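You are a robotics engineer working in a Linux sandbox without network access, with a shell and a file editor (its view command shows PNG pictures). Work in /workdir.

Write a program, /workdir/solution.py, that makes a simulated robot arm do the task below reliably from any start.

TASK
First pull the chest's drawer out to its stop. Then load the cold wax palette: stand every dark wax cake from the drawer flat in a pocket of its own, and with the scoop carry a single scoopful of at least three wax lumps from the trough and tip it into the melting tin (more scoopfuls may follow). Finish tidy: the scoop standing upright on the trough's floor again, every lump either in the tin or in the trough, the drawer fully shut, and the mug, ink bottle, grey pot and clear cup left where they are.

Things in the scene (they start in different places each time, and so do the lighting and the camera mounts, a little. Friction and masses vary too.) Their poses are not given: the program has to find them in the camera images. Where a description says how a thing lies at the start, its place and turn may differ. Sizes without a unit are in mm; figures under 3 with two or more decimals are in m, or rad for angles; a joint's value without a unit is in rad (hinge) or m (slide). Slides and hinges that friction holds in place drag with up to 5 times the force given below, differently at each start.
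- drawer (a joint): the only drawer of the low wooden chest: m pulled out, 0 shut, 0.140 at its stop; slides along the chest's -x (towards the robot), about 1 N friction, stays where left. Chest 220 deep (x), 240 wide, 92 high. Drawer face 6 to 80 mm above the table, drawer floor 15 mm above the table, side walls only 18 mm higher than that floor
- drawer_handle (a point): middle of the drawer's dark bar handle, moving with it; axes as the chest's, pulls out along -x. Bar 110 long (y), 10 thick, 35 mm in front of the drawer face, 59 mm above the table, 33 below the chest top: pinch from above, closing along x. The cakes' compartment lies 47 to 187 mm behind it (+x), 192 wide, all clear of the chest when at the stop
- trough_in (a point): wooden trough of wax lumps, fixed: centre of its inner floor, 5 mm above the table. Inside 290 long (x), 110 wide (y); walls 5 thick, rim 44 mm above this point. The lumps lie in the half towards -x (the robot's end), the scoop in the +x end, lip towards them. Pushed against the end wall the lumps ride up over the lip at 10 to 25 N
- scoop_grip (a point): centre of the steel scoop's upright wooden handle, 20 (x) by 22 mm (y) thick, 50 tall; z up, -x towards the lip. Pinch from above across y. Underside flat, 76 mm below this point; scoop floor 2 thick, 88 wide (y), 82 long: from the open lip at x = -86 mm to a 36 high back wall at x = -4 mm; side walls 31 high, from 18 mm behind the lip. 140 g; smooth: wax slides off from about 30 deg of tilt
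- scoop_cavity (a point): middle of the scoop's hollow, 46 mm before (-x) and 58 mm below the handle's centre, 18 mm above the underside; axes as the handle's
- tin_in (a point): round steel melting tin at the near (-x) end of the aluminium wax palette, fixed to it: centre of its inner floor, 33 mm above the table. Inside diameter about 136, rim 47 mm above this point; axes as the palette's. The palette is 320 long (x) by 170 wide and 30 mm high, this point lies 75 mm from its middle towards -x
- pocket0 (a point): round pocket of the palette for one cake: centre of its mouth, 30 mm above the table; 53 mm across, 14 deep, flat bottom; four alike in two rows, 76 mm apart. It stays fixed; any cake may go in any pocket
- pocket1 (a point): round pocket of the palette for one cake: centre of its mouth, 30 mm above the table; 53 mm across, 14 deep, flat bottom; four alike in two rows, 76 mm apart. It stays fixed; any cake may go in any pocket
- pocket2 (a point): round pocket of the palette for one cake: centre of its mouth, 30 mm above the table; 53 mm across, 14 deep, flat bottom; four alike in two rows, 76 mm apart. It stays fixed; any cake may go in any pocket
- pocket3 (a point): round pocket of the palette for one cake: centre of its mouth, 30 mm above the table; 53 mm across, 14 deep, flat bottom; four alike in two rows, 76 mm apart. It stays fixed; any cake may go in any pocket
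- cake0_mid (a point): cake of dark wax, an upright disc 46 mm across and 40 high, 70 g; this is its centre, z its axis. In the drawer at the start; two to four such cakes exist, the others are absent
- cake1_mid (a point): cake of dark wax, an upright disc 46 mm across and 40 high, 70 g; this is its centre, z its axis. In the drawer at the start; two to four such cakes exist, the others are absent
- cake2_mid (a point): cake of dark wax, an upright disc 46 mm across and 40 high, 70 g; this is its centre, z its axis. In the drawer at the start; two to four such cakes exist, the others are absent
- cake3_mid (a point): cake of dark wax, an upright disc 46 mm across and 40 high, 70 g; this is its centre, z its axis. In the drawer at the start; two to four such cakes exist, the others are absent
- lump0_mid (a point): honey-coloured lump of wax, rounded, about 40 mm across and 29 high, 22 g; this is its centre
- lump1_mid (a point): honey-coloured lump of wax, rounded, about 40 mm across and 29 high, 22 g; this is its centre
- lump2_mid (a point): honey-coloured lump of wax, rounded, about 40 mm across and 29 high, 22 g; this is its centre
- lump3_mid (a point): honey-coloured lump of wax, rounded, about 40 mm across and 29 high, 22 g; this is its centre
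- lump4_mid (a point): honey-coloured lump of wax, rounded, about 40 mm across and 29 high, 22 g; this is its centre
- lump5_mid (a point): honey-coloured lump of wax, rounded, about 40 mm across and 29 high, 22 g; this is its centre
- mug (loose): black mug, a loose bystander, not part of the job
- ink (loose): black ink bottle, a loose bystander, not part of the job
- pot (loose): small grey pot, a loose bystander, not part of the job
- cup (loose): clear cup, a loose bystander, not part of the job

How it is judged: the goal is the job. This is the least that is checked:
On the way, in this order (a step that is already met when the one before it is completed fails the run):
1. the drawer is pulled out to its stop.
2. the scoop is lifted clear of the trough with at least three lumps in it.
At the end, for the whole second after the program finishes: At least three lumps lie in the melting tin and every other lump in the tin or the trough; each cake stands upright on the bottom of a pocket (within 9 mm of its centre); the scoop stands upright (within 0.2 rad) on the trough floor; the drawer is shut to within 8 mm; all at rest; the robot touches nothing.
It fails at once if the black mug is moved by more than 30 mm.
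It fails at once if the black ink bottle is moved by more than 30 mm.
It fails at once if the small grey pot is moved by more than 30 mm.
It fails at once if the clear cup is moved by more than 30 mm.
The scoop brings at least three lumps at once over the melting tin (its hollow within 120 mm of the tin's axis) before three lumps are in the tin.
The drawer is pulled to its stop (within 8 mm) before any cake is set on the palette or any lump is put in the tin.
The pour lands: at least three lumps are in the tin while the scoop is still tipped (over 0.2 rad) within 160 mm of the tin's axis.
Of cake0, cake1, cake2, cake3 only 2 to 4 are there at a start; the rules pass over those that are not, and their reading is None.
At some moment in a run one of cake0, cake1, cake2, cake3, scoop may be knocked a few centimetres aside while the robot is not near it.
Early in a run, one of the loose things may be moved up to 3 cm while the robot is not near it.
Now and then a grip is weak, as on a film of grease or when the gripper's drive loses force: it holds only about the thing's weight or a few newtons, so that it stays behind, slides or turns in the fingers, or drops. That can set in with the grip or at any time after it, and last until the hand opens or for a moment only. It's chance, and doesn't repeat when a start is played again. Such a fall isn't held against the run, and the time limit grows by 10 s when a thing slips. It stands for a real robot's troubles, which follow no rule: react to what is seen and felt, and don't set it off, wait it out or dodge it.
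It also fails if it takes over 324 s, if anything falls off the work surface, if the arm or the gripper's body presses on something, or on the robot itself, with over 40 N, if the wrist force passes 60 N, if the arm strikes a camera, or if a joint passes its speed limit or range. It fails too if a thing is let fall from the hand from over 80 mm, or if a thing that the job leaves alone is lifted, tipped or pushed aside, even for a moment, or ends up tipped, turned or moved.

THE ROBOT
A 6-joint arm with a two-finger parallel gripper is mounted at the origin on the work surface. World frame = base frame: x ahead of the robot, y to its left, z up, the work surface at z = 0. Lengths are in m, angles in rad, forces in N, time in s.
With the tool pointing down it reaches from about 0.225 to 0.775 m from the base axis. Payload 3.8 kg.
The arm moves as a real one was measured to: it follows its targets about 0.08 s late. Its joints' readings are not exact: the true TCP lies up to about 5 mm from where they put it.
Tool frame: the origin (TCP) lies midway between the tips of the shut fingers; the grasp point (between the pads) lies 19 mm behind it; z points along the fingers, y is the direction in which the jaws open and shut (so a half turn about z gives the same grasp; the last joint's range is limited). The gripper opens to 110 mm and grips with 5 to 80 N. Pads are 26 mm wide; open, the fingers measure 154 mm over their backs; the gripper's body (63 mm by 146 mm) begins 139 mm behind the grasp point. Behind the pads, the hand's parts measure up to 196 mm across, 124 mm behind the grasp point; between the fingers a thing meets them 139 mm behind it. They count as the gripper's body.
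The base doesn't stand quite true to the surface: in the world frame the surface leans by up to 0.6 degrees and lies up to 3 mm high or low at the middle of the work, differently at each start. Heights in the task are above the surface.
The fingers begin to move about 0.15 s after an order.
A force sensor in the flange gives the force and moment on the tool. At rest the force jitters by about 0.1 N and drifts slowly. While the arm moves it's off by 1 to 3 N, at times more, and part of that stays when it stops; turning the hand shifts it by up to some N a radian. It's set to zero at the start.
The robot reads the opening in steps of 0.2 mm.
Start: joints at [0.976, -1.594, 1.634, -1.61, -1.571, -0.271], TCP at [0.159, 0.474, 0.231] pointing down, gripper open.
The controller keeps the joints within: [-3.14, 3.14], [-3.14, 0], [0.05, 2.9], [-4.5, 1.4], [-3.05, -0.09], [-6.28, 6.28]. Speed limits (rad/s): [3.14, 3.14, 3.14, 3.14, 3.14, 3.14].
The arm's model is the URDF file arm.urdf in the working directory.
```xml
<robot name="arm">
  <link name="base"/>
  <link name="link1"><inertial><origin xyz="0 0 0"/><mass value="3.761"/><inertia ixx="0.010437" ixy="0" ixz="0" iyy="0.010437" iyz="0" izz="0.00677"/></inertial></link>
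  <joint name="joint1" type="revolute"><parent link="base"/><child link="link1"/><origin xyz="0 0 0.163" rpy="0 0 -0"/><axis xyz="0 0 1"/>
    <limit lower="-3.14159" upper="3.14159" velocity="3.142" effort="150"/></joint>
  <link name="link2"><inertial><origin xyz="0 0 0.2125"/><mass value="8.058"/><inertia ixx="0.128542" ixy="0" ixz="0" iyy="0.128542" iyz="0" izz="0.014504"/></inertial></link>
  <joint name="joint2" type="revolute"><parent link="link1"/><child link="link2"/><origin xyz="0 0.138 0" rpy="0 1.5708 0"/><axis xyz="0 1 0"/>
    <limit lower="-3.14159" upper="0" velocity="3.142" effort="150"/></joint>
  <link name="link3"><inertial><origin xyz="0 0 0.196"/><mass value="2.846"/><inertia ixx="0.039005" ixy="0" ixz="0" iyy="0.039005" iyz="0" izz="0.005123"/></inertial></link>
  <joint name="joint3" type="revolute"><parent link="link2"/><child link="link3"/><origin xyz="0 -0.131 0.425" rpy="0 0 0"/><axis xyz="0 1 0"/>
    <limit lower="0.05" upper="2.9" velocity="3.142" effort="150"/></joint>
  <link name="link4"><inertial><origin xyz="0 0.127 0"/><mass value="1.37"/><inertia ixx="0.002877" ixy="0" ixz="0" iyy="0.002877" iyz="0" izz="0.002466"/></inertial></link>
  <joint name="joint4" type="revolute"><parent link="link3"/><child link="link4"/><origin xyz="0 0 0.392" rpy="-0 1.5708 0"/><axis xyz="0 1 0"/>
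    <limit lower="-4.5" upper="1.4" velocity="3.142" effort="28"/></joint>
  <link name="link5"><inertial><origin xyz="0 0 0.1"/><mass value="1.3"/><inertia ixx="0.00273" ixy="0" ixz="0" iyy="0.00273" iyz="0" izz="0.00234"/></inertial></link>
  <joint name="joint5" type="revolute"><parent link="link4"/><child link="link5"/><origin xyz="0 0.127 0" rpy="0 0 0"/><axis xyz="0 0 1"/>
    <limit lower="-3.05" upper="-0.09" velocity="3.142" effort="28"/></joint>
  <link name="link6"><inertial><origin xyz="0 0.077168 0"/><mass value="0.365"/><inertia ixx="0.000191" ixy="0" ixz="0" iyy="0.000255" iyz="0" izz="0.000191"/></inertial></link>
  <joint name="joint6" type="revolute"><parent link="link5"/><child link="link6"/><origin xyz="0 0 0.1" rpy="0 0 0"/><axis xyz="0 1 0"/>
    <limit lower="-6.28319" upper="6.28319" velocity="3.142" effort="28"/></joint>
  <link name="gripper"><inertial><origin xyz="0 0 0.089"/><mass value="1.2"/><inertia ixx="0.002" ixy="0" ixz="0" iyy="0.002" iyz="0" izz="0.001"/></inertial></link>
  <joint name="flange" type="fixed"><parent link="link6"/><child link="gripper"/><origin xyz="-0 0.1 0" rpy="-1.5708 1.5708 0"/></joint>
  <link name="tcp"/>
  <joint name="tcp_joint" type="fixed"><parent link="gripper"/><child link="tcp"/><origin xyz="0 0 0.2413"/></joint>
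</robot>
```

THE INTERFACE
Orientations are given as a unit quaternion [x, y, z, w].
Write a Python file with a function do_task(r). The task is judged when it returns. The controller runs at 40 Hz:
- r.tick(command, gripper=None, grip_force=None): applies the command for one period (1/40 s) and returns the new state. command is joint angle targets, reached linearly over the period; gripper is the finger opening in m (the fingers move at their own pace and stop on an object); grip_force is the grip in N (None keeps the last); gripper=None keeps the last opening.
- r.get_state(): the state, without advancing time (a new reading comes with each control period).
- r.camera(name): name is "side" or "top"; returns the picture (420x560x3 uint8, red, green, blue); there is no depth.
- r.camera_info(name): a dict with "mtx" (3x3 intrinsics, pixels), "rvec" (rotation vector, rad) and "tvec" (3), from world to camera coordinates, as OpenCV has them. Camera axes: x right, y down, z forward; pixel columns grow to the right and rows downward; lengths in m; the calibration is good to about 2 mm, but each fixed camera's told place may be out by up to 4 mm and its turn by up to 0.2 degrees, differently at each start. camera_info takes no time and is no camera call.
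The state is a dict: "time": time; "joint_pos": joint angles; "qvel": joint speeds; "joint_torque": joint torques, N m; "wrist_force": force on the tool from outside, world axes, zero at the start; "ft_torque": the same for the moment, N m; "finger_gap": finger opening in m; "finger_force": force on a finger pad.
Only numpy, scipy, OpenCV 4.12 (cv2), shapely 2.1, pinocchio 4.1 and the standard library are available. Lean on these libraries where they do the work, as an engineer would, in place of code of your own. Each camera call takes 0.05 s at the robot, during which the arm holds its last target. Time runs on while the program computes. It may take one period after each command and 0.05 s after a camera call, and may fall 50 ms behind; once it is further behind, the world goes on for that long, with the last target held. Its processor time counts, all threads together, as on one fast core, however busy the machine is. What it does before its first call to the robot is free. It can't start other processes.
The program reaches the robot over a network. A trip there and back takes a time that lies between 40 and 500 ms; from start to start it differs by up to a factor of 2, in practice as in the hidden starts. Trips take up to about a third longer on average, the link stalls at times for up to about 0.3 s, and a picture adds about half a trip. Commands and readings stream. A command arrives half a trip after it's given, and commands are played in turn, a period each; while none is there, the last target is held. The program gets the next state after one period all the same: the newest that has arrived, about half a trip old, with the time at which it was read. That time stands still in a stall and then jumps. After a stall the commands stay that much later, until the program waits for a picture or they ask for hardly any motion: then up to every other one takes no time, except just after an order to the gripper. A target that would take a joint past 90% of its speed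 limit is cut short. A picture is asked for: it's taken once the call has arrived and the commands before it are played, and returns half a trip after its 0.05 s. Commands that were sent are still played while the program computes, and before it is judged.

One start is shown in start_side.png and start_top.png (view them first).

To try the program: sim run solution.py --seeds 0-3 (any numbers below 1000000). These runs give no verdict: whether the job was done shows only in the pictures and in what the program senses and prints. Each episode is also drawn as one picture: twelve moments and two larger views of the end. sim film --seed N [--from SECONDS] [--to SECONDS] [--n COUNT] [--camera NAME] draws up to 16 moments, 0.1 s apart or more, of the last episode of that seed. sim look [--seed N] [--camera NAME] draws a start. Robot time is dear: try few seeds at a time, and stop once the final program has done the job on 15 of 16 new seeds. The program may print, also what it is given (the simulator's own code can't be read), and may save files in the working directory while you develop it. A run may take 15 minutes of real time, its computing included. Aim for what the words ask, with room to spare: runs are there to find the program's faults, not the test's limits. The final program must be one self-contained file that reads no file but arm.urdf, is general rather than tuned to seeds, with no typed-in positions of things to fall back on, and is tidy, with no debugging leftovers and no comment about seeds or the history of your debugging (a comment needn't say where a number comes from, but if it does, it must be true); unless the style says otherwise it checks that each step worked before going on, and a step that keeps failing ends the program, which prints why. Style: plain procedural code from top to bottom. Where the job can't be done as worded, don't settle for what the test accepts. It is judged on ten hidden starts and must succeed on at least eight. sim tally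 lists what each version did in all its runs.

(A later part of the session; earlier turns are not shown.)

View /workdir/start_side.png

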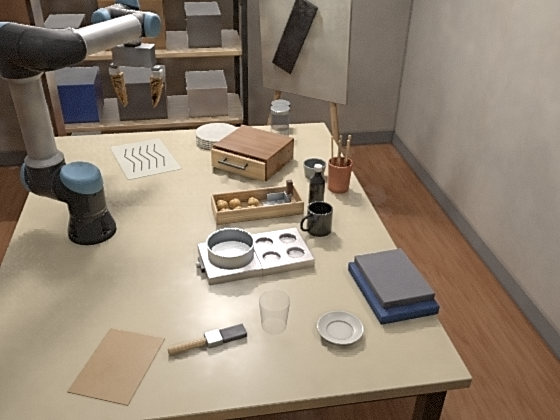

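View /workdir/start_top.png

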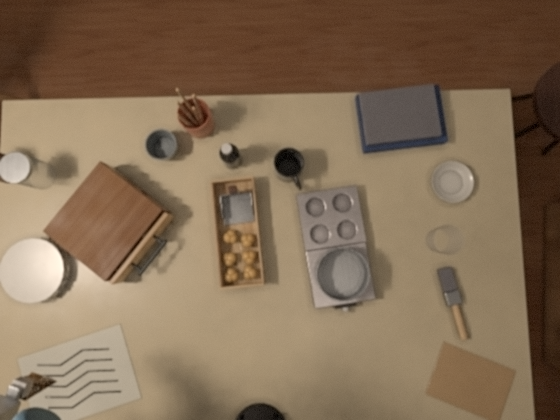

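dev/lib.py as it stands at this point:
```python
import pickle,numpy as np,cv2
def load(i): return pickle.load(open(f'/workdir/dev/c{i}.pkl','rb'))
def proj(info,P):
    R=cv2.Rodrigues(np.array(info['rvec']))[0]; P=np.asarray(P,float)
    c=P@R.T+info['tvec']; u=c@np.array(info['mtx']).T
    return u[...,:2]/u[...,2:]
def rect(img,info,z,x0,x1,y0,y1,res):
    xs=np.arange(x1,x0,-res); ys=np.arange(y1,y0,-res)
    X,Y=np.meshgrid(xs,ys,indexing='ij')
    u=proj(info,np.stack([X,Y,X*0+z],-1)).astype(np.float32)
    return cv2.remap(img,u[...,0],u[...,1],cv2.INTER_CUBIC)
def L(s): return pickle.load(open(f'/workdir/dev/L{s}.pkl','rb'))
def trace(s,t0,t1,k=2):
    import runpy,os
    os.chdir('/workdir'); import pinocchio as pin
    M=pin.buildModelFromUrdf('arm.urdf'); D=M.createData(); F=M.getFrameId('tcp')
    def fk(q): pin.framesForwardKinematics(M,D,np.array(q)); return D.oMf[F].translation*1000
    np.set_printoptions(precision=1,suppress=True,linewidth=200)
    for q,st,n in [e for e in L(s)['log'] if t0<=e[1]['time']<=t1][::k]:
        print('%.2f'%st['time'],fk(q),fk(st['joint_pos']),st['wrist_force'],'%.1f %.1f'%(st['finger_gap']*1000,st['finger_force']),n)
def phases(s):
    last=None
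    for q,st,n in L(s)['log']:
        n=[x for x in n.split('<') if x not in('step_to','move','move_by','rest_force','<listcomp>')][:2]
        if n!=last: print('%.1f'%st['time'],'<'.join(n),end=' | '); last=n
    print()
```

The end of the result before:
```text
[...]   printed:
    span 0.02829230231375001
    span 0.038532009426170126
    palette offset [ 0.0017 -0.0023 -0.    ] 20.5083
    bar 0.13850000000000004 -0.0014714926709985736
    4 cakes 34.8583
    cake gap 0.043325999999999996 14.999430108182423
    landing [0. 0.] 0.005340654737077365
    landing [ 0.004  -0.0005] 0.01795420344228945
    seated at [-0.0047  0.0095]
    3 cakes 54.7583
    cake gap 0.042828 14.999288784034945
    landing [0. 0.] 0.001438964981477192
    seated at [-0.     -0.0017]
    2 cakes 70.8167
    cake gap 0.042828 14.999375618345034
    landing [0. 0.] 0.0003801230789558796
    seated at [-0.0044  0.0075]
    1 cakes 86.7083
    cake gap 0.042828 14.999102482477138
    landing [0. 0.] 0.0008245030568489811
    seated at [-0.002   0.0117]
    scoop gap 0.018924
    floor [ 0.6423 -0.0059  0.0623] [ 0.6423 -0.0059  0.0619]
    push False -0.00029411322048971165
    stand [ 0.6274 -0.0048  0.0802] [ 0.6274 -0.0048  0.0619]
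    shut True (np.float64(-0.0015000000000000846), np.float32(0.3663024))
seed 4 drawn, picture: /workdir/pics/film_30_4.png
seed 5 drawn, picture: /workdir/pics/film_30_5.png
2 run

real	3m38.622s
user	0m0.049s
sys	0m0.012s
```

```bash
cd /workdir; cat >> dev/lib.py <<'E'
def sheet(s,idx=None,crop=(100,350,130,450),k=2,cols=3,out='dev/t.png',scrop=(80,330,140,460)):
    d=L(s); ims=d['ims'][::2]; o=[]
    for j in (idx if idx is not None else range(len(ims))):
        n,t,im,_=ims[j]; c=crop if n=='top' else scrop
        a=cv2.resize(im[c[0]:c[1],c[2]:c[3]],None,fx=k,fy=k,interpolation=cv2.INTER_CUBIC); cv2.putText(a,f'{j} {t:.1f}',(5,20),0,0.7,(255,255,255),2); o.append(a)
    while len(o)%cols: o.append(o[0]*0)
    cv2.imwrite(out,np.vstack([np.hstack(o[i:i+cols]) for i in range(0,len(o),cols)])[...,::-1])
E
python3 -c "
import sys;sys.path.insert(0,'dev')
from lib import *
sheet(4);sheet(5,out='dev/s.png');phases(5)"
```

View /workdir/dev/t.png

View /workdir/dev/s.png

```text
0.8 touch_top<do_task | 0.8 go_over<touch_top | 2.9 feel<touch_top | 4.6 touch_top<touch_pocket | 4.6 rise<go_over | 5.0 go_over<touch_top | 7.7 feel<touch_top | 10.3 touch_pocket<do_task | 10.6 feel<touch_pocket | 12.8 touch_pocket<do_task | 13.1 feel<touch_pocket | 15.3 touch_pocket<do_task | 15.6 feel<touch_pocket | 17.5 touch_pocket<do_task | 17.9 feel<touch_pocket | 20.3 touch_pocket<do_task | 20.5 pull_drawer<open_drawer | 20.6 rise<go_over | 21.1 go_over<pull_drawer | 23.6 feel<pull_drawer | 26.0 pull_drawer<open_drawer | 26.2 set_jaws<pull_drawer | 27.0 slide<pull_drawer | 31.2 pull_drawer<open_drawer | 31.9 set_jaws<pull_drawer | 32.4 pull_drawer<open_drawer | 32.8 rise<look | 33.3 look<open_drawer | 35.4 pick_cake<load_cakes | 35.4 go_over<pick_cake | 36.9 feel<pick_cake | 40.0 set_jaws<pick_cake | 40.9 pick_cake<load_cakes | 41.8 rise<go_over | 42.2 go_over<seat_cake | 44.8 seat_cake<load_cakes | 45.7 feel<seat_cake | 47.4 seat_cake<load_cakes | 47.9 feel<seat_cake | 49.0 seat_cake<load_cakes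 | 49.4 feel<seat_cake | 51.6 set_jaws<seat_cake | 52.2 seat_cake<load_cakes | 52.6 rise<look | 53.1 look<load_cakes | 55.3 pick_cake<load_cakes | 55.3 go_over<pick_cake | 56.7 feel<pick_cake | 59.8 set_jaws<pick_cake | 60.7 pick_cake<load_cakes | 61.6 rise<go_over | 62.0 go_over<seat_cake | 64.5 seat_cake<load_cakes | 65.4 feel<seat_cake | 67.5 set_jaws<seat_cake | 68.0 seat_cake<load_cakes | 68.5 rise<look | 69.0 look<load_cakes | 71.3 pick_cake<load_cakes | 71.3 go_over<pick_cake | 72.9 feel<pick_cake | 76.0 set_jaws<pick_cake | 76.9 pick_cake<load_cakes | 77.8 rise<go_over | 78.2 go_over<seat_cake | 80.6 seat_cake<load_cakes | 81.5 feel<seat_cake | 83.6 set_jaws<seat_cake | 84.2 seat_cake<load_cakes | 84.7 rise<look | 85.1 look<load_cakes | 87.2 pick_cake<load_cakes | 87.2 go_over<pick_cake | 88.9 feel<pick_cake | 92.0 set_jaws<pick_cake | 92.9 pick_cake<load_cakes | 93.8 rise<go_over | 94.2 go_over<seat_cake | 97.0 seat_cake<load_cakes | 97.9 feel<seat_cake | 100.0 set_jaws<seat_cake | 100.6 seat_cake<load_cakes | 101.1 rise<look | 101.5 look<load_cakes | 103.7 grasp_scoop<do_task | 103.7 go_over<grasp_scoop | 105.3 grasp_scoop<do_task | 105.9 set_jaws<grasp_scoop | 107.3 fill_scoop<do_task | 108.2 feel<fill_scoop | 109.1 slide<fill_scoop | 166.1 move_part<fill_scoop | 168.1 fill_scoop<do_task | 169.3 pour<do_task | 169.8 move_part<pour | 176.1 pour<do_task | 176.9 move_part<pour | 178.4 look<do_task | 180.8 go_over<stand_scoop | 182.4 stand_scoop<do_task | 182.7 feel<stand_scoop | 185.0 set_jaws<stand_scoop | 185.9 stand_scoop<do_task | 186.5 rise<look | 186.8 look<do_task | 188.7 shut_drawer<do_task | 188.7 go_over<shut_drawer | 189.8 feel<shut_drawer | 192.1 shut_drawer<do_task | 192.3 slide<shut_drawer | 197.4 shut_drawer<do_task | 197.6 rise<look | 198.1 look<shut_drawer |
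```

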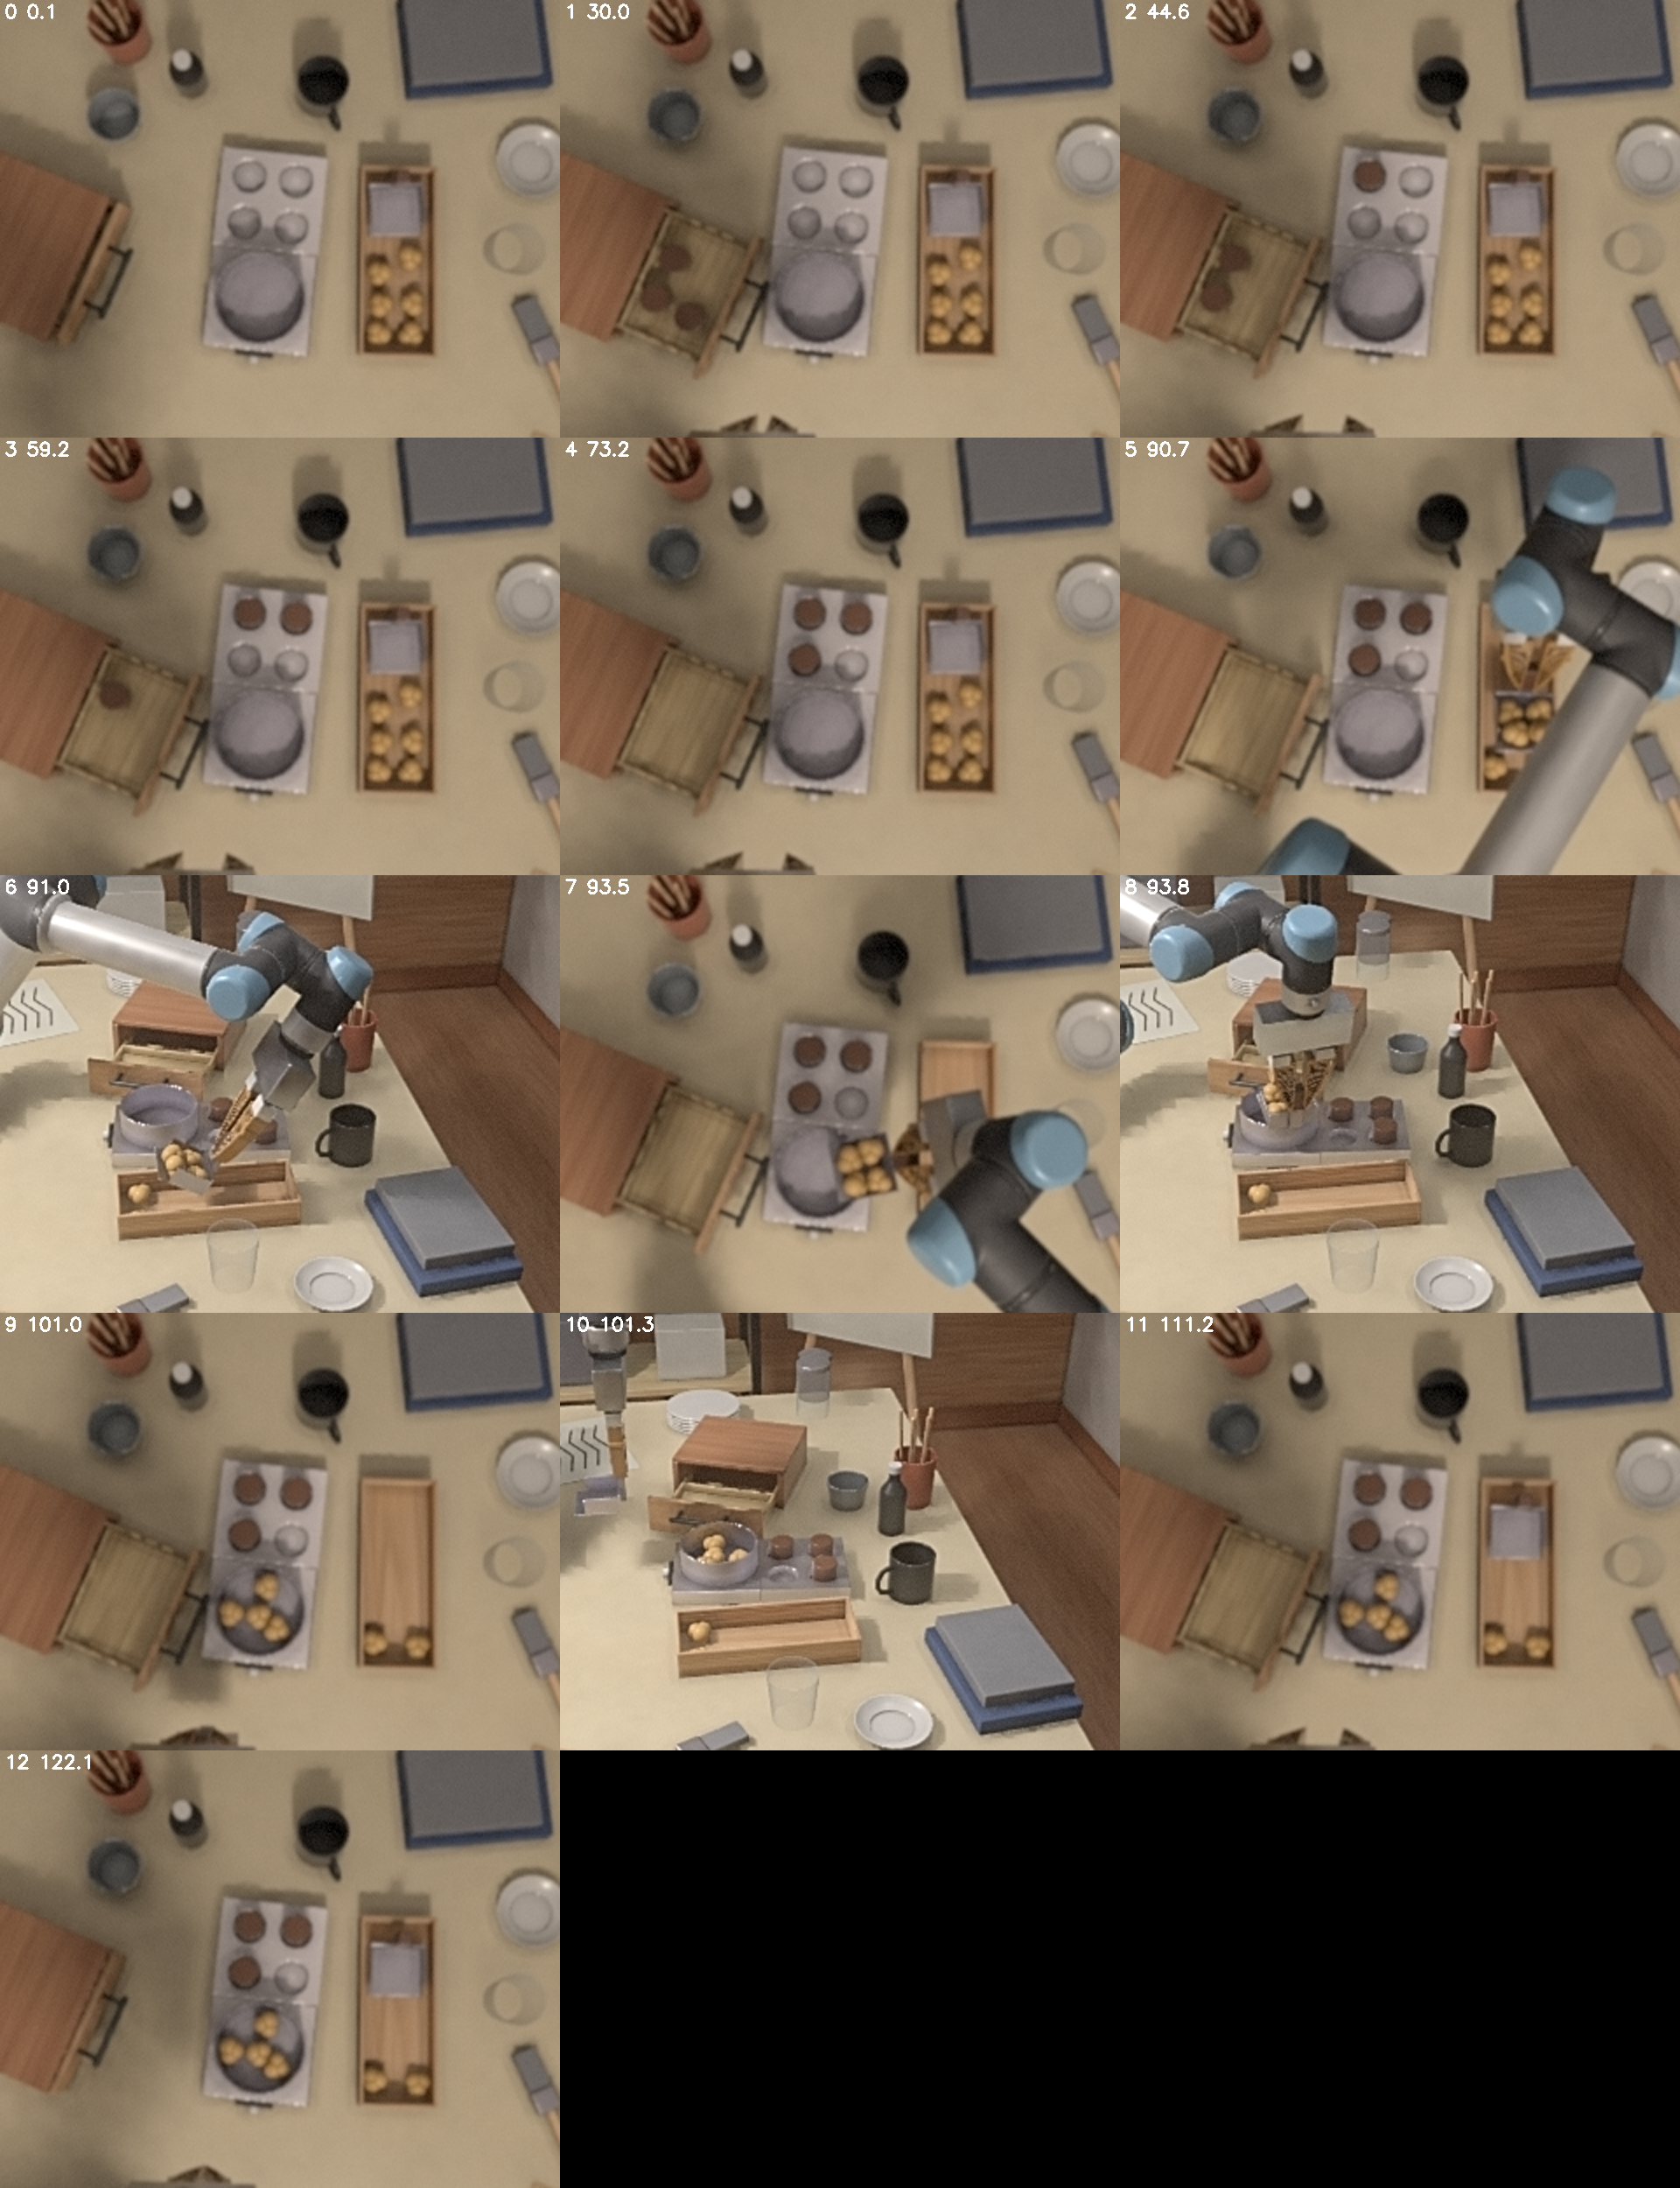

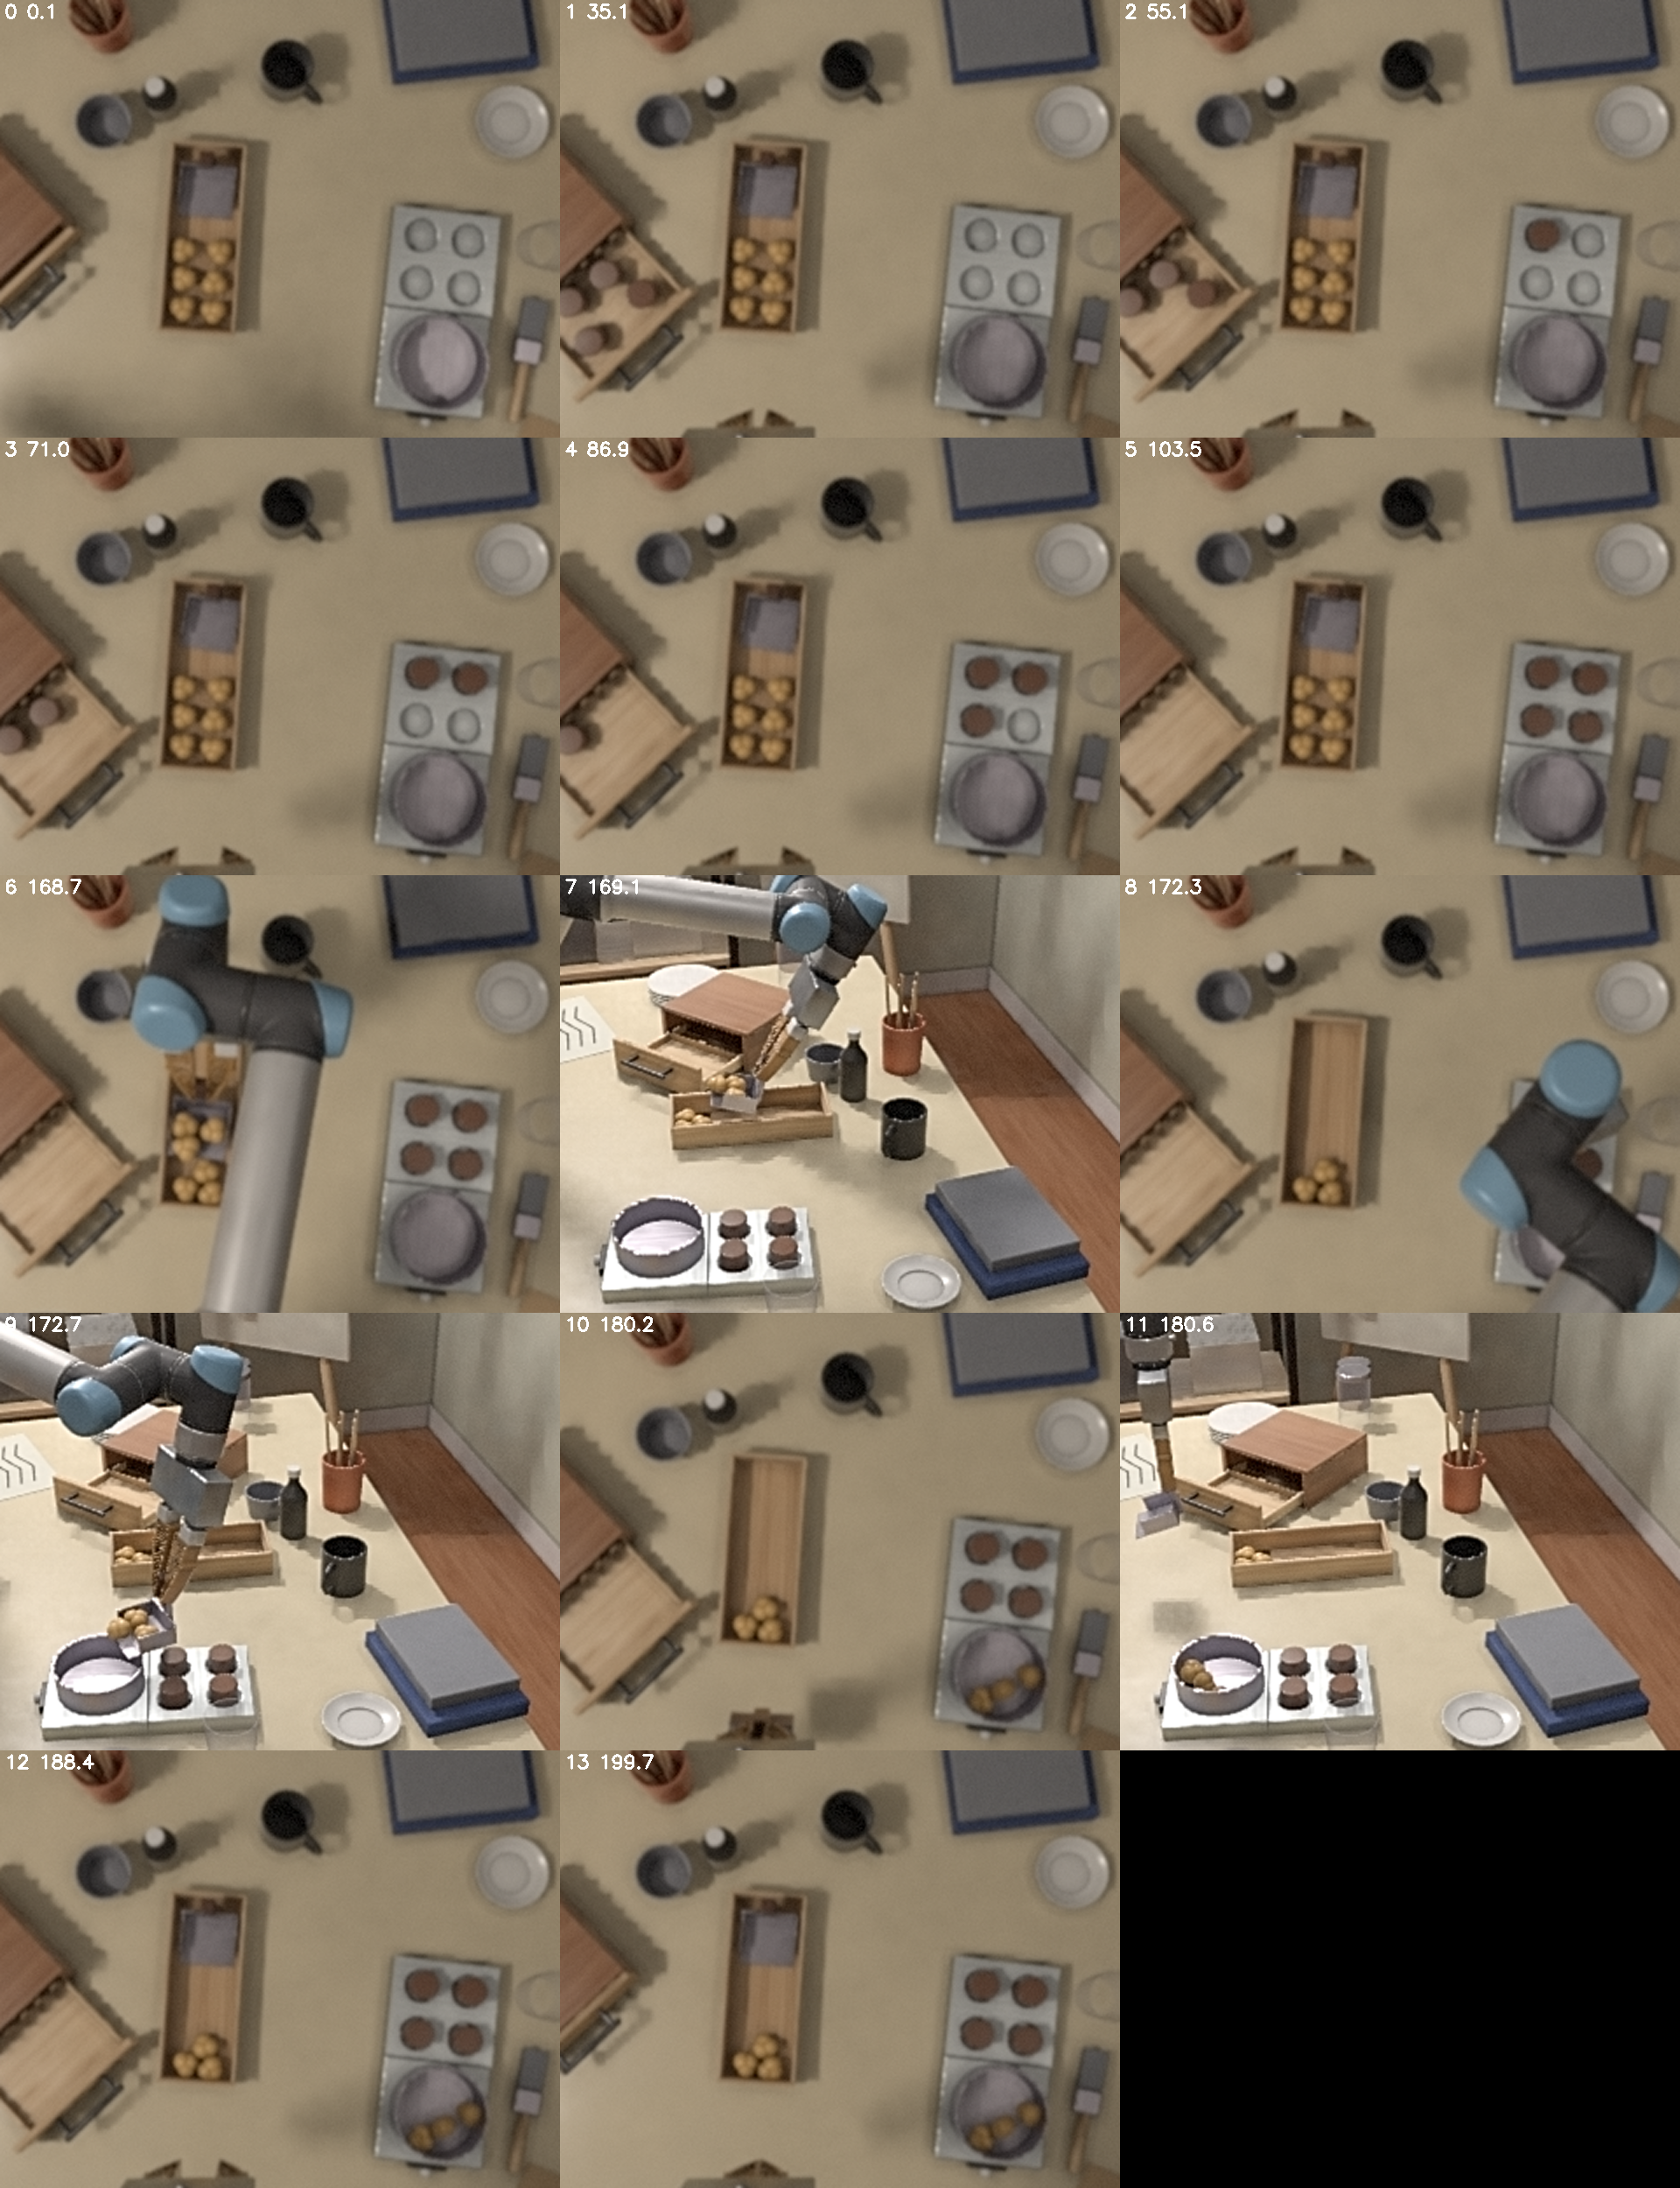

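```bash
cd /workdir; python3 -c "
import sys;sys.path.insert(0,'dev')
from lib import *
trace(5,108.5,118,12);trace(5,118,168,50);print();trace(4,78,90,12);trace(5,40,42.5,8)"
```

```bash
cd /workdir; sim film --seed 5 --from 108 --to 168 --n 12 --camera side
```

```text
108.52 [642.3  -5.9  65. ] [642.2  -5.8  66.7] [ 2.9 -1.7 -1.8] 18.9 70.5 step_to<feel<fill_scoop<do_task
108.82 [642.3  -5.9  61.7] [642.2  -5.8  63.5] [ 3.5 -1.5 -1.4] 18.9 70.5 step_to<feel<fill_scoop<do_task
109.12 [640.   -5.7  62.3] [642.9  -6.1  61.6] [ 0.5 -2.4 14.4] 18.9 70.0 step_to<slide<fill_scoop<do_task
109.42 [631.1  -5.   62.4] [636.2  -5.4  62.3] [ 3.6 -1.6 -1.5] 18.9 70.5 step_to<slide<fill_scoop<do_task
109.72 [622.1  -4.4  62.3] [627.2  -4.7  62.2] [ 3.5 -1.4 -1.4] 18.9 70.5 step_to<slide<fill_scoop<do_task
110.02 [613.1  -3.7  62.3] [618.2  -4.   62.2] [ 3.8 -0.9 -1.4] 18.9 70.5 step_to<slide<fill_scoop<do_task
110.32 [604.1  -3.   62.2] [609.3  -3.3  62.1] [ 3.3 -1.4 -2.1] 18.9 70.5 step_to<slide<fill_scoop<do_task
110.62 [595.2  -2.3  62.2] [600.3  -2.7  62.1] [ 3.5 -1.  -1.6] 18.9 70.5 step_to<slide<fill_scoop<do_task
110.92 [586.2  -1.6  62.1] [591.3  -2.   62. ] [ 3.7 -1.6 -1.9] 18.9 70.5 step_to<slide<fill_scoop<do_task
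111.22 [581.9  -1.3  62. ] [583.9  -1.4  62. ] [ 3.5 -1.9 -2.2] 18.9 70.5 step_to<slide<fill_scoop<do_task
111.52 [577.7  -0.9  62. ] [580.   -1.1  61.9] [ 3.8 -1.6 -2. ] 18.9 70.5 step_to<slide<fill_scoop<do_task
111.82 [573.5  -0.6  61.9] [575.9  -0.8  61.8] [ 3.7 -0.9 -1.6] 18.9 70.5 step_to<slide<fill_scoop<do_task
112.12 [569.3  -0.3  61.8] [571.7  -0.5  61.8] [ 3.3 -2.2 -1.5] 18.9 70.5 step_to<slide<fill_scoop<do_task
112.42 [565.1   0.   61.8] [567.6  -0.2  61.8] [ 3.8 -1.4 -1.4] 18.9 70.5 step_to<slide<fill_scoop<do_task
112.72 [560.9   0.3  61.8] [563.5   0.2  61.8] [ 5.1 -1.2 -0.1] 18.9 70.5 step_to<slide<fill_scoop<do_task
113.02 [556.7   0.7  61.7] [559.2   0.5  61.7] [ 4.2 -1.3 -0.2] 18.9 70.5 step_to<slide<fill_scoop<do_task
113.32 [552.5   1.   61.7] [555.    0.8  61.7] [ 3.7 -1.5 -1.1] 18.9 70.5 step_to<slide<fill_scoop<do_task
113.62 [548.4   1.3  61.7] [550.9   1.2  61.7] [ 4.3 -1.8 -0.2] 18.9 70.5 step_to<slide<fill_scoop<do_task
113.92 [544.2   1.7  61.7] [547.3   1.3  62.1] [ 8.9 -2.1  1.8] 18.9 70.6 step_to<slide<fill_scoop<do_task
114.22 [540.3   2.   61.7] [543.9   1.7  62.5] [12.  -1.5  2.1] 18.9 70.7 step_to<slide<fill_scoop<do_task
114.52 [538.6   2.1  61.8] [542.1   1.7  63.4] [19.5 -2.8  5.3] 18.9 70.1 step_to<slide<fill_scoop<do_task
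114.82 [537.5   2.2  62.1] [541.2   1.6  63.9] [21.5 -3.3  6.2] 18.9 70.1 step_to<slide<fill_scoop<do_task
115.11 [536.8   2.2  62.3] [540.7   1.6  64.3] [23.3 -3.3  6.6] 18.9 70.1 step_to<slide<fill_scoop<do_task
115.42 [536.5   2.3  62.5] [540.4   1.6  64.6] [24.  -3.6  6.4] 18.9 70.1 step_to<slide<fill_scoop<do_task
115.72 [536.5   2.3  62.7] [540.1   1.6  64.8] [24.3 -3.4  6. ] 18.9 70.1 step_to<slide<fill_scoop<do_task
116.02 [536.1   2.3  62.9] [539.8   1.6  65. ] [24.7 -3.5  6.3] 18.9 70.1 step_to<slide<fill_scoop<do_task
116.32 [536.1   2.3  63.1] [539.7   1.7  65.2] [24.2 -3.3  5.5] 18.9 70.1 step_to<slide<fill_scoop<do_task
116.62 [535.8   2.3  63.3] [539.4   1.7  65.4] [25.1 -3.5  5.8] 18.9 70.1 step_to<slide<fill_scoop<do_task
116.92 [535.4   2.3  63.5] [539.3   1.7  65.6] [24.4 -3.7  5.1] 18.9 70.1 step_to<slide<fill_scoop<do_task
117.22 [535.4   2.3  63.7] [539.    1.7  65.8] [25.2 -3.7  4.8] 18.9 70.1 step_to<slide<fill_scoop<do_task
117.52 [535.1   2.3  63.9] [539.    1.7  65.9] [24.5 -3.7  4.7] 18.9 70.1 step_to<slide<fill_scoop<do_task
117.82 [535.1   2.3  64. ] [538.7   1.7  66.1] [25.  -3.7  4.7] 18.9 70.1 step_to<slide<fill_scoop<do_task
118.02 [535.1   2.3  64.1] [538.7   1.7  66.2] [25.2 -3.4  4.4] 18.9 70.1 step_to<slide<fill_scoop<do_task
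119.27 [534.4   2.4  64.7] [538.    1.7  66.8] [25.7 -3.3  3.8] 18.9 70.1 step_to<slide<fill_scoop<do_task
120.52 [534.    2.4  65.2] [537.6   1.8  67.2] [25.4 -3.2  2.9] 18.9 70.1 step_to<slide<fill_scoop<do_task
121.77 [533.7   2.4  65.6] [537.3   1.8  67.6] [25.3 -3.   2.3] 18.9 70.1 step_to<slide<fill_scoop<do_task
123.02 [533.4   2.5  65.9] [536.9   2.   68. ] [25.7 -3.   2.2] 18.9 70.1 step_to<slide<fill_scoop<do_task
124.27 [533.    2.7  66.3] [536.6   2.1  68.3] [25.7 -2.8  2.3] 18.9 70.1 step_to<slide<fill_scoop<do_task
125.52 [532.3   2.9  66.6] [536.2   2.3  68.6] [25.  -2.   2.2] 18.9 70.2 step_to<slide<fill_scoop<do_task
126.77 [532.    3.1  67. ] [535.6   2.5  69. ] [26.1 -2.1  2.3] 18.9 70.3 step_to<slide<fill_scoop<do_task
128.02 [531.3   3.4  67.3] [534.9   2.8  69.3] [26.  -2.1  1.9] 18.9 70.3 step_to<slide<fill_scoop<do_task
129.27 [531.    3.5  67.6] [534.5   3.   69.6] [25.8 -2.3  2.1] 18.9 70.3 step_to<slide<fill_scoop<do_task
130.52 [530.3   3.7  68. ] [534.    3.1  70. ] [26.  -2.6  2.8] 18.9 70.3 step_to<slide<fill_scoop<do_task
131.77 [529.9   3.9  68.3] [533.8   3.3  70.3] [26.4 -2.6  1.9] 18.9 70.3 step_to<slide<fill_scoop<do_task
133.02 [529.6   4.   68.6] [533.2   3.5  70.7] [25.9 -2.5  2.1] 18.9 70.3 step_to<slide<fill_scoop<do_task
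134.27 [529.3   4.2  69. ] [532.9   3.6  71. ] [25.6 -2.6  2.6] 18.9 70.3 step_to<slide<fill_scoop<do_task
135.52 [528.6   4.4  69.4] [532.2   3.8  71.5] [25.8 -2.8  3.4] 18.9 70.3 step_to<slide<fill_scoop<do_task
136.77 [528.2   4.5  69.8] [531.8   3.9  71.8] [26.  -2.8  2.9] 18.9 70.3 step_to<slide<fill_scoop<do_task
138.02 [527.5   4.6  70.3] [531.1   4.   72.3] [25.8 -2.9  2.9] 18.9 70.4 step_to<slide<fill_scoop<do_task
139.27 [526.9   4.8  70.7] [530.7   4.2  72.7] [25.9 -2.8  2.5] 18.9 70.3 step_to<slide<fill_scoop<do_task
140.52 [526.5   4.8  71.1] [530.1   4.2  73.2] [25.9 -3.4  2.7] 18.9 70.3 step_to<slide<fill_scoop<do_task
141.77 [525.8   4.9  71.5] [529.7   4.2  73.6] [25.  -3.5  3.1] 18.9 70.3 step_to<slide<fill_scoop<do_task
143.02 [525.5   4.9  72. ] [529.1   4.2  74.1] [25.9 -3.6  3.6] 18.9 70.3 step_to<slide<fill_scoop<do_task
144.27 [524.8   4.9  72.5] [528.6   4.2  74.5] [25.  -3.6  3.3] 18.9 70.3 step_to<slide<fill_scoop<do_task
145.52 [524.4   4.9  73. ] [528.    4.2  75.1] [25.6 -4.   3.1] 18.9 70.3 step_to<slide<fill_scoop<do_task
146.77 [523.7   4.9  73.5] [527.4   4.1  75.6] [25.5 -4.1  3.3] 18.9 70.3 step_to<slide<fill_scoop<do_task
148.01 [523.3   4.8  74. ] [526.9   4.1  76. ] [25.1 -3.9  3.3] 18.9 70.3 step_to<slide<fill_scoop<do_task
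149.27 [522.    4.9  74.8] [525.6   4.2  76.9] [24.4 -3.6  5.6] 18.9 70.0 step_to<slide<fill_scoop<do_task
150.52 [520.9   5.   75.6] [524.6   4.2  77.6] [24.2 -3.4  4.9] 18.9 70.0 step_to<slide<fill_scoop<do_task
151.77 [520.2   4.9  76.2] [523.8   4.1  78.3] [24.2 -4.   4.4] 18.9 70.0 step_to<slide<fill_scoop<do_task
153.02 [519.1   4.9  76.9] [523.    4.1  78.9] [24.2 -4.1  4.2] 19.1 70.0 step_to<slide<fill_scoop<do_task
154.27 [518.4   4.8  77.5] [522.    4.   79.6] [24.8 -4.1  4.5] 19.1 70.0 step_to<slide<fill_scoop<do_task
155.52 [517.4   4.8  78.2] [521.    4.1  80.2] [24.5 -3.1  5.4] 19.1 69.9 step_to<slide<fill_scoop<do_task
156.77 [516.3   4.9  78.9] [519.9   4.1  81. ] [24.5 -3.7  5.1] 19.1 69.9 step_to<slide<fill_scoop<do_task
158.02 [514.9   5.1  79.6] [518.7   4.3  81.7] [24.5 -3.3  5.6] 19.1 69.9 step_to<slide<fill_scoop<do_task
159.27 [513.9   5.2  80.4] [517.5   4.4  82.5] [24.9 -3.5  5.5] 19.1 69.8 step_to<slide<fill_scoop<do_task
160.51 [512.8   5.2  81.1] [516.4   4.4  83.2] [24.3 -3.5  5.2] 19.1 69.8 step_to<slide<fill_scoop<do_task
161.77 [511.4   5.3  82. ] [515.    4.5  84. ] [23.6 -3.2  6. ] 19.1 69.8 step_to<slide<fill_scoop<do_task
163.02 [510.1   5.4  82.8] [513.6   4.6  84.9] [23.9 -3.6  6.1] 19.1 69.8 step_to<slide<fill_scoop<do_task
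164.27 [508.3   5.5  83.7] [512.1   4.8  85.7] [23.5 -2.8  6. ] 19.1 69.8 step_to<slide<fill_scoop<do_task
165.51 [493.    6.8  83.5] [495.6   6.6  83.5] [ 4.5 -1.3 -2.8] 18.9 69.7 step_to<slide<fill_scoop<do_task
166.77 [498.9   6.4  83.1] [491.5   7.   83.6] [ 2.6 -1.4 -2.3] 18.9 69.7 move<move_part<fill_scoop<do_task

78.01 [ 625.6 -290.3   70.2] [ 625.5 -290.3   70. ] [ 0.3  4.2 -1.7] 19.1 70.0 rest_force<fill_scoop<do_task<do_task
78.31 [ 625.6 -290.3   69.1] [ 625.5 -290.3   70. ] [ 0.4  4.3 -1.5] 19.1 70.0 step_to<feel<fill_scoop<do_task
78.61 [ 625.6 -290.3   65.8] [ 625.5 -290.3   67.3] [ 0.5  4.3 -1.3] 19.1 70.0 step_to<feel<fill_scoop<do_task
78.91 [ 624.9 -290.3   65.4] [ 626.  -290.3   64.9] [-1.   6.9 12.9] 19.1 70.0 step_to<slide<fill_scoop<do_task
79.21 [ 615.9 -290.2   65.5] [ 620.3 -290.2   65.3] [ 1.2  4.4 -1.3] 19.1 70.0 step_to<slide<fill_scoop<do_task
79.51 [ 606.9 -290.1   65.4] [ 611.3 -290.1   65.3] [ 1.3  4.4 -1.1] 19.1 70.0 step_to<slide<fill_scoop<do_task
79.81 [ 597.9 -290.    65.3] [ 602.3 -290.    65.2] [ 0.8  4.1 -1.1] 19.1 70.0 step_to<slide<fill_scoop<do_task
80.11 [ 588.9 -289.9   65.3] [ 593.3 -289.9   65.2] [ 1.5  4.7 -1. ] 19.1 70.0 step_to<slide<fill_scoop<do_task
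80.41 [ 579.9 -289.8   65.2] [ 584.3 -289.8   65.2] [ 0.7  4.2 -0.6] 19.1 70.0 step_to<slide<fill_scoop<do_task
80.71 [ 570.9 -289.7   65.2] [ 575.4 -289.7   65.1] [ 1.4  3.7 -0.5] 19.1 70.0 step_to<slide<fill_scoop<do_task
81.01 [ 564.2 -289.6   65.1] [ 566.4 -289.6   65.1] [ 0.9  4.3 -0.5] 19.1 70.0 step_to<slide<fill_scoop<do_task
81.31 [ 560.  -289.5   65.1] [ 562.2 -289.6   65.2] [ 2.1  3.9 -0. ] 19.1 70.0 step_to<slide<fill_scoop<do_task
81.61 [ 555.8 -289.5   65.1] [ 558.  -289.5   65.2] [2.1 4.4 0.5] 19.1 70.0 step_to<slide<fill_scoop<do_task
81.91 [ 551.6 -289.4   65.1] [ 553.8 -289.5   65.2] [2.2 4.5 0. ] 19.1 70.0 step_to<slide<fill_scoop<do_task
82.21 [ 547.4 -289.4   65.1] [ 549.6 -289.4   65.2] [2.  4.  0.6] 19.1 70.0 step_to<slide<fill_scoop<do_task
82.51 [ 543.2 -289.3   65.1] [ 545.4 -289.4   65.2] [ 2.6  4.7 -0. ] 19.1 70.0 step_to<slide<fill_scoop<do_task
82.81 [ 539.  -289.3   65.1] [ 541.2 -289.3   65.2] [ 2.6  4.2 -0.8] 19.1 70.0 step_to<slide<fill_scoop<do_task
83.11 [ 534.8 -289.2   65. ] [ 537.  -289.3   65.2] [ 2.2  4.3 -0.2] 19.1 70.0 step_to<slide<fill_scoop<do_task
83.41 [ 530.6 -289.2   65. ] [ 532.9 -289.2   65.2] [2.6 4.5 0.1] 19.1 70.0 step_to<slide<fill_scoop<do_task
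83.71 [ 526.4 -289.1   65. ] [ 528.7 -289.1   65.2] [2.3 4.5 0.4] 19.1 70.0 step_to<slide<fill_scoop<do_task
84.01 [ 522.2 -289.    65. ] [ 524.5 -289.1   65.1] [1.7 4.8 0.4] 19.1 70.0 step_to<slide<fill_scoop<do_task
84.31 [ 518. -289.   65.] [ 520.3 -289.    65.2] [2.8 4.3 1.1] 19.1 70.0 step_to<slide<fill_scoop<do_task
84.61 [ 513.8 -288.9   65. ] [ 516.1 -289.    65.1] [2.  4.4 0.4] 19.1 70.0 step_to<slide<fill_scoop<do_task
84.91 [ 509.6 -288.8   65. ] [ 511.8 -288.9   65.1] [2.5 4.7 0.7] 19.1 70.0 step_to<slide<fill_scoop<do_task
85.21 [ 505.4 -288.8   65. ] [ 507.6 -288.8   65.2] [2.4 4.5 0.3] 19.1 70.0 step_to<slide<fill_scoop<do_task
85.51 [ 501.2 -288.7   65. ] [ 503.5 -288.8   65.2] [2.3 4.  0.2] 19.1 70.0 step_to<slide<fill_scoop<do_task
85.81 [ 497.  -288.7   65. ] [ 499.3 -288.7   65.2] [ 2.7  5.3 -0.3] 19.1 70.0 step_to<slide<fill_scoop<do_task
86.11 [ 492.8 -288.6   65. ] [ 495.1 -288.7   65.1] [2.5 4.5 0.1] 19.1 70.0 step_to<slide<fill_scoop<do_task
86.41 [ 488.6 -288.5   65. ] [ 491.6 -288.7   65.6] [8.3 4.3 3. ] 19.1 70.0 step_to<slide<fill_scoop<do_task
86.71 [ 484.4 -288.5   65.1] [ 486.7 -288.5   65.2] [2.7 4.7 0. ] 19.1 70.0 step_to<slide<fill_scoop<do_task
87.01 [ 480.2 -288.4   65.1] [ 482.5 -288.5   65.2] [ 2.3  3.5 -0.7] 19.1 70.0 step_to<slide<fill_scoop<do_task
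87.31 [ 476.  -288.4   65. ] [ 478.3 -288.5   65.1] [2.5 4.3 0.3] 19.1 70.0 step_to<slide<fill_scoop<do_task
87.61 [ 471.8 -288.3   65.1] [ 474.9 -288.5   65.6] [8.4 4.  3.6] 19.1 70.0 step_to<slide<fill_scoop<do_task
87.91 [ 467.6 -288.3   65.1] [ 469.9 -288.3   65.2] [3.6 4.2 0.1] 19.1 70.0 step_to<slide<fill_scoop<do_task
88.21 [ 464.9 -288.3   65.1] [ 465.7 -288.3   65.2] [2.4 4.5 0.5] 19.1 70.0 move<move_part<fill_scoop<do_task
88.51 [ 469.6 -288.3   65.3] [ 466.1 -288.2   65. ] [ 1.   4.2 -2.1] 19.1 70.0 move<move_part<fill_scoop<do_task
88.81 [ 481.3 -288.5   64.4] [ 474.9 -288.4   65.1] [ 1.   4.6 -2.8] 19.1 70.0 move<move_part<fill_scoop<do_task
89.11 [ 492.2 -288.6   61.7] [ 487.5 -288.5   63. ] [ 1.6  4.5 -0.7] 19.1 70.0 move<move_part<fill_scoop<do_task
89.41 [ 496.3 -288.6   60.1] [ 495.3 -288.5   60.1] [ 1.9  4.2 -0.9] 19.1 70.0 move<move_part<fill_scoop<do_task
89.71 [ 500.5 -288.8   70.5] [ 496.6 -288.5   60.2] [ 2.   4.4 -1.7] 19.1 70.0 move<move_part<fill_scoop<do_task
40.01 [358.3 270.8  40.2] [358.3 270.8  40.2] [ 1.2 -0.2  0.6] 61.9 0.0 set_jaws<pick_cake<load_cakes<do_task
40.21 [358.3 270.8  40.2] [358.3 270.8  40.2] [ 1.5 -0.3  0.2] 61.9 0.0 set_jaws<pick_cake<load_cakes<do_task
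40.41 [358.3 270.8  40.2] [358.3 270.8  40.2] [ 1.4 -0.1  0.7] 54.3 0.0 set_jaws<pick_cake<load_cakes<do_task
40.60 [358.3 270.8  40.2] [358.3 270.8  40.2] [1.5 0.1 0.5] 43.3 15.4 set_jaws<pick_cake<load_cakes<do_task
40.81 [358.3 270.8  40.2] [358.3 270.8  40.2] [ 1.5 -0.2  0.6] 43.3 15.0 set_jaws<pick_cake<load_cakes<do_task
41.01 [358.3 270.8  42.2] [358.3 270.8  40.2] [ 1.6 -0.3  0.8] 43.3 15.0 move<move_by<pick_cake<load_cakes
41.21 [358.3 270.8  67.3] [358.  270.7  44.2] [ 1.4  0.2 -2.3] 43.3 15.0 move<move_by<pick_cake<load_cakes
41.41 [358.3 270.8  89.3] [358.3 270.8  71.1] [ 1.5  0.1 -0.4] 43.3 15.0 move<move_by<pick_cake<load_cakes
41.61 [358.3 270.8  90.2] [358.6 270.9  89.8] [ 1.6 -0.2 -0.4] 43.3 15.0 rest_force<pick_cake<load_cakes<do_task
41.81 [358.3 270.8  90.4] [358.3 270.8  90.2] [ 1.9 -0.1 -1.4] 43.3 15.0 move<move_by<rise<go_over
42.00 [358.3 270.8 134.5] [358.  270.7  91.6] [ 1.9 -0.6 -3.3] 43.3 15.0 move<move_by<rise<go_over
42.21 [358.3 270.8 170. ] [358.4 270.8 142.4] [ 1.3 -1.2  0.6] 43.3 15.0 move<move_by<rise<go_over
42.40 [359.5 266.4 170. ] [358.7 270.9 170.2] [ 1.3 -0.4 -0.4] 43.3 15.0 move<go_over<seat_cake<load_cakes
```

```text
picture: /workdir/pics/part_0_5.png
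```

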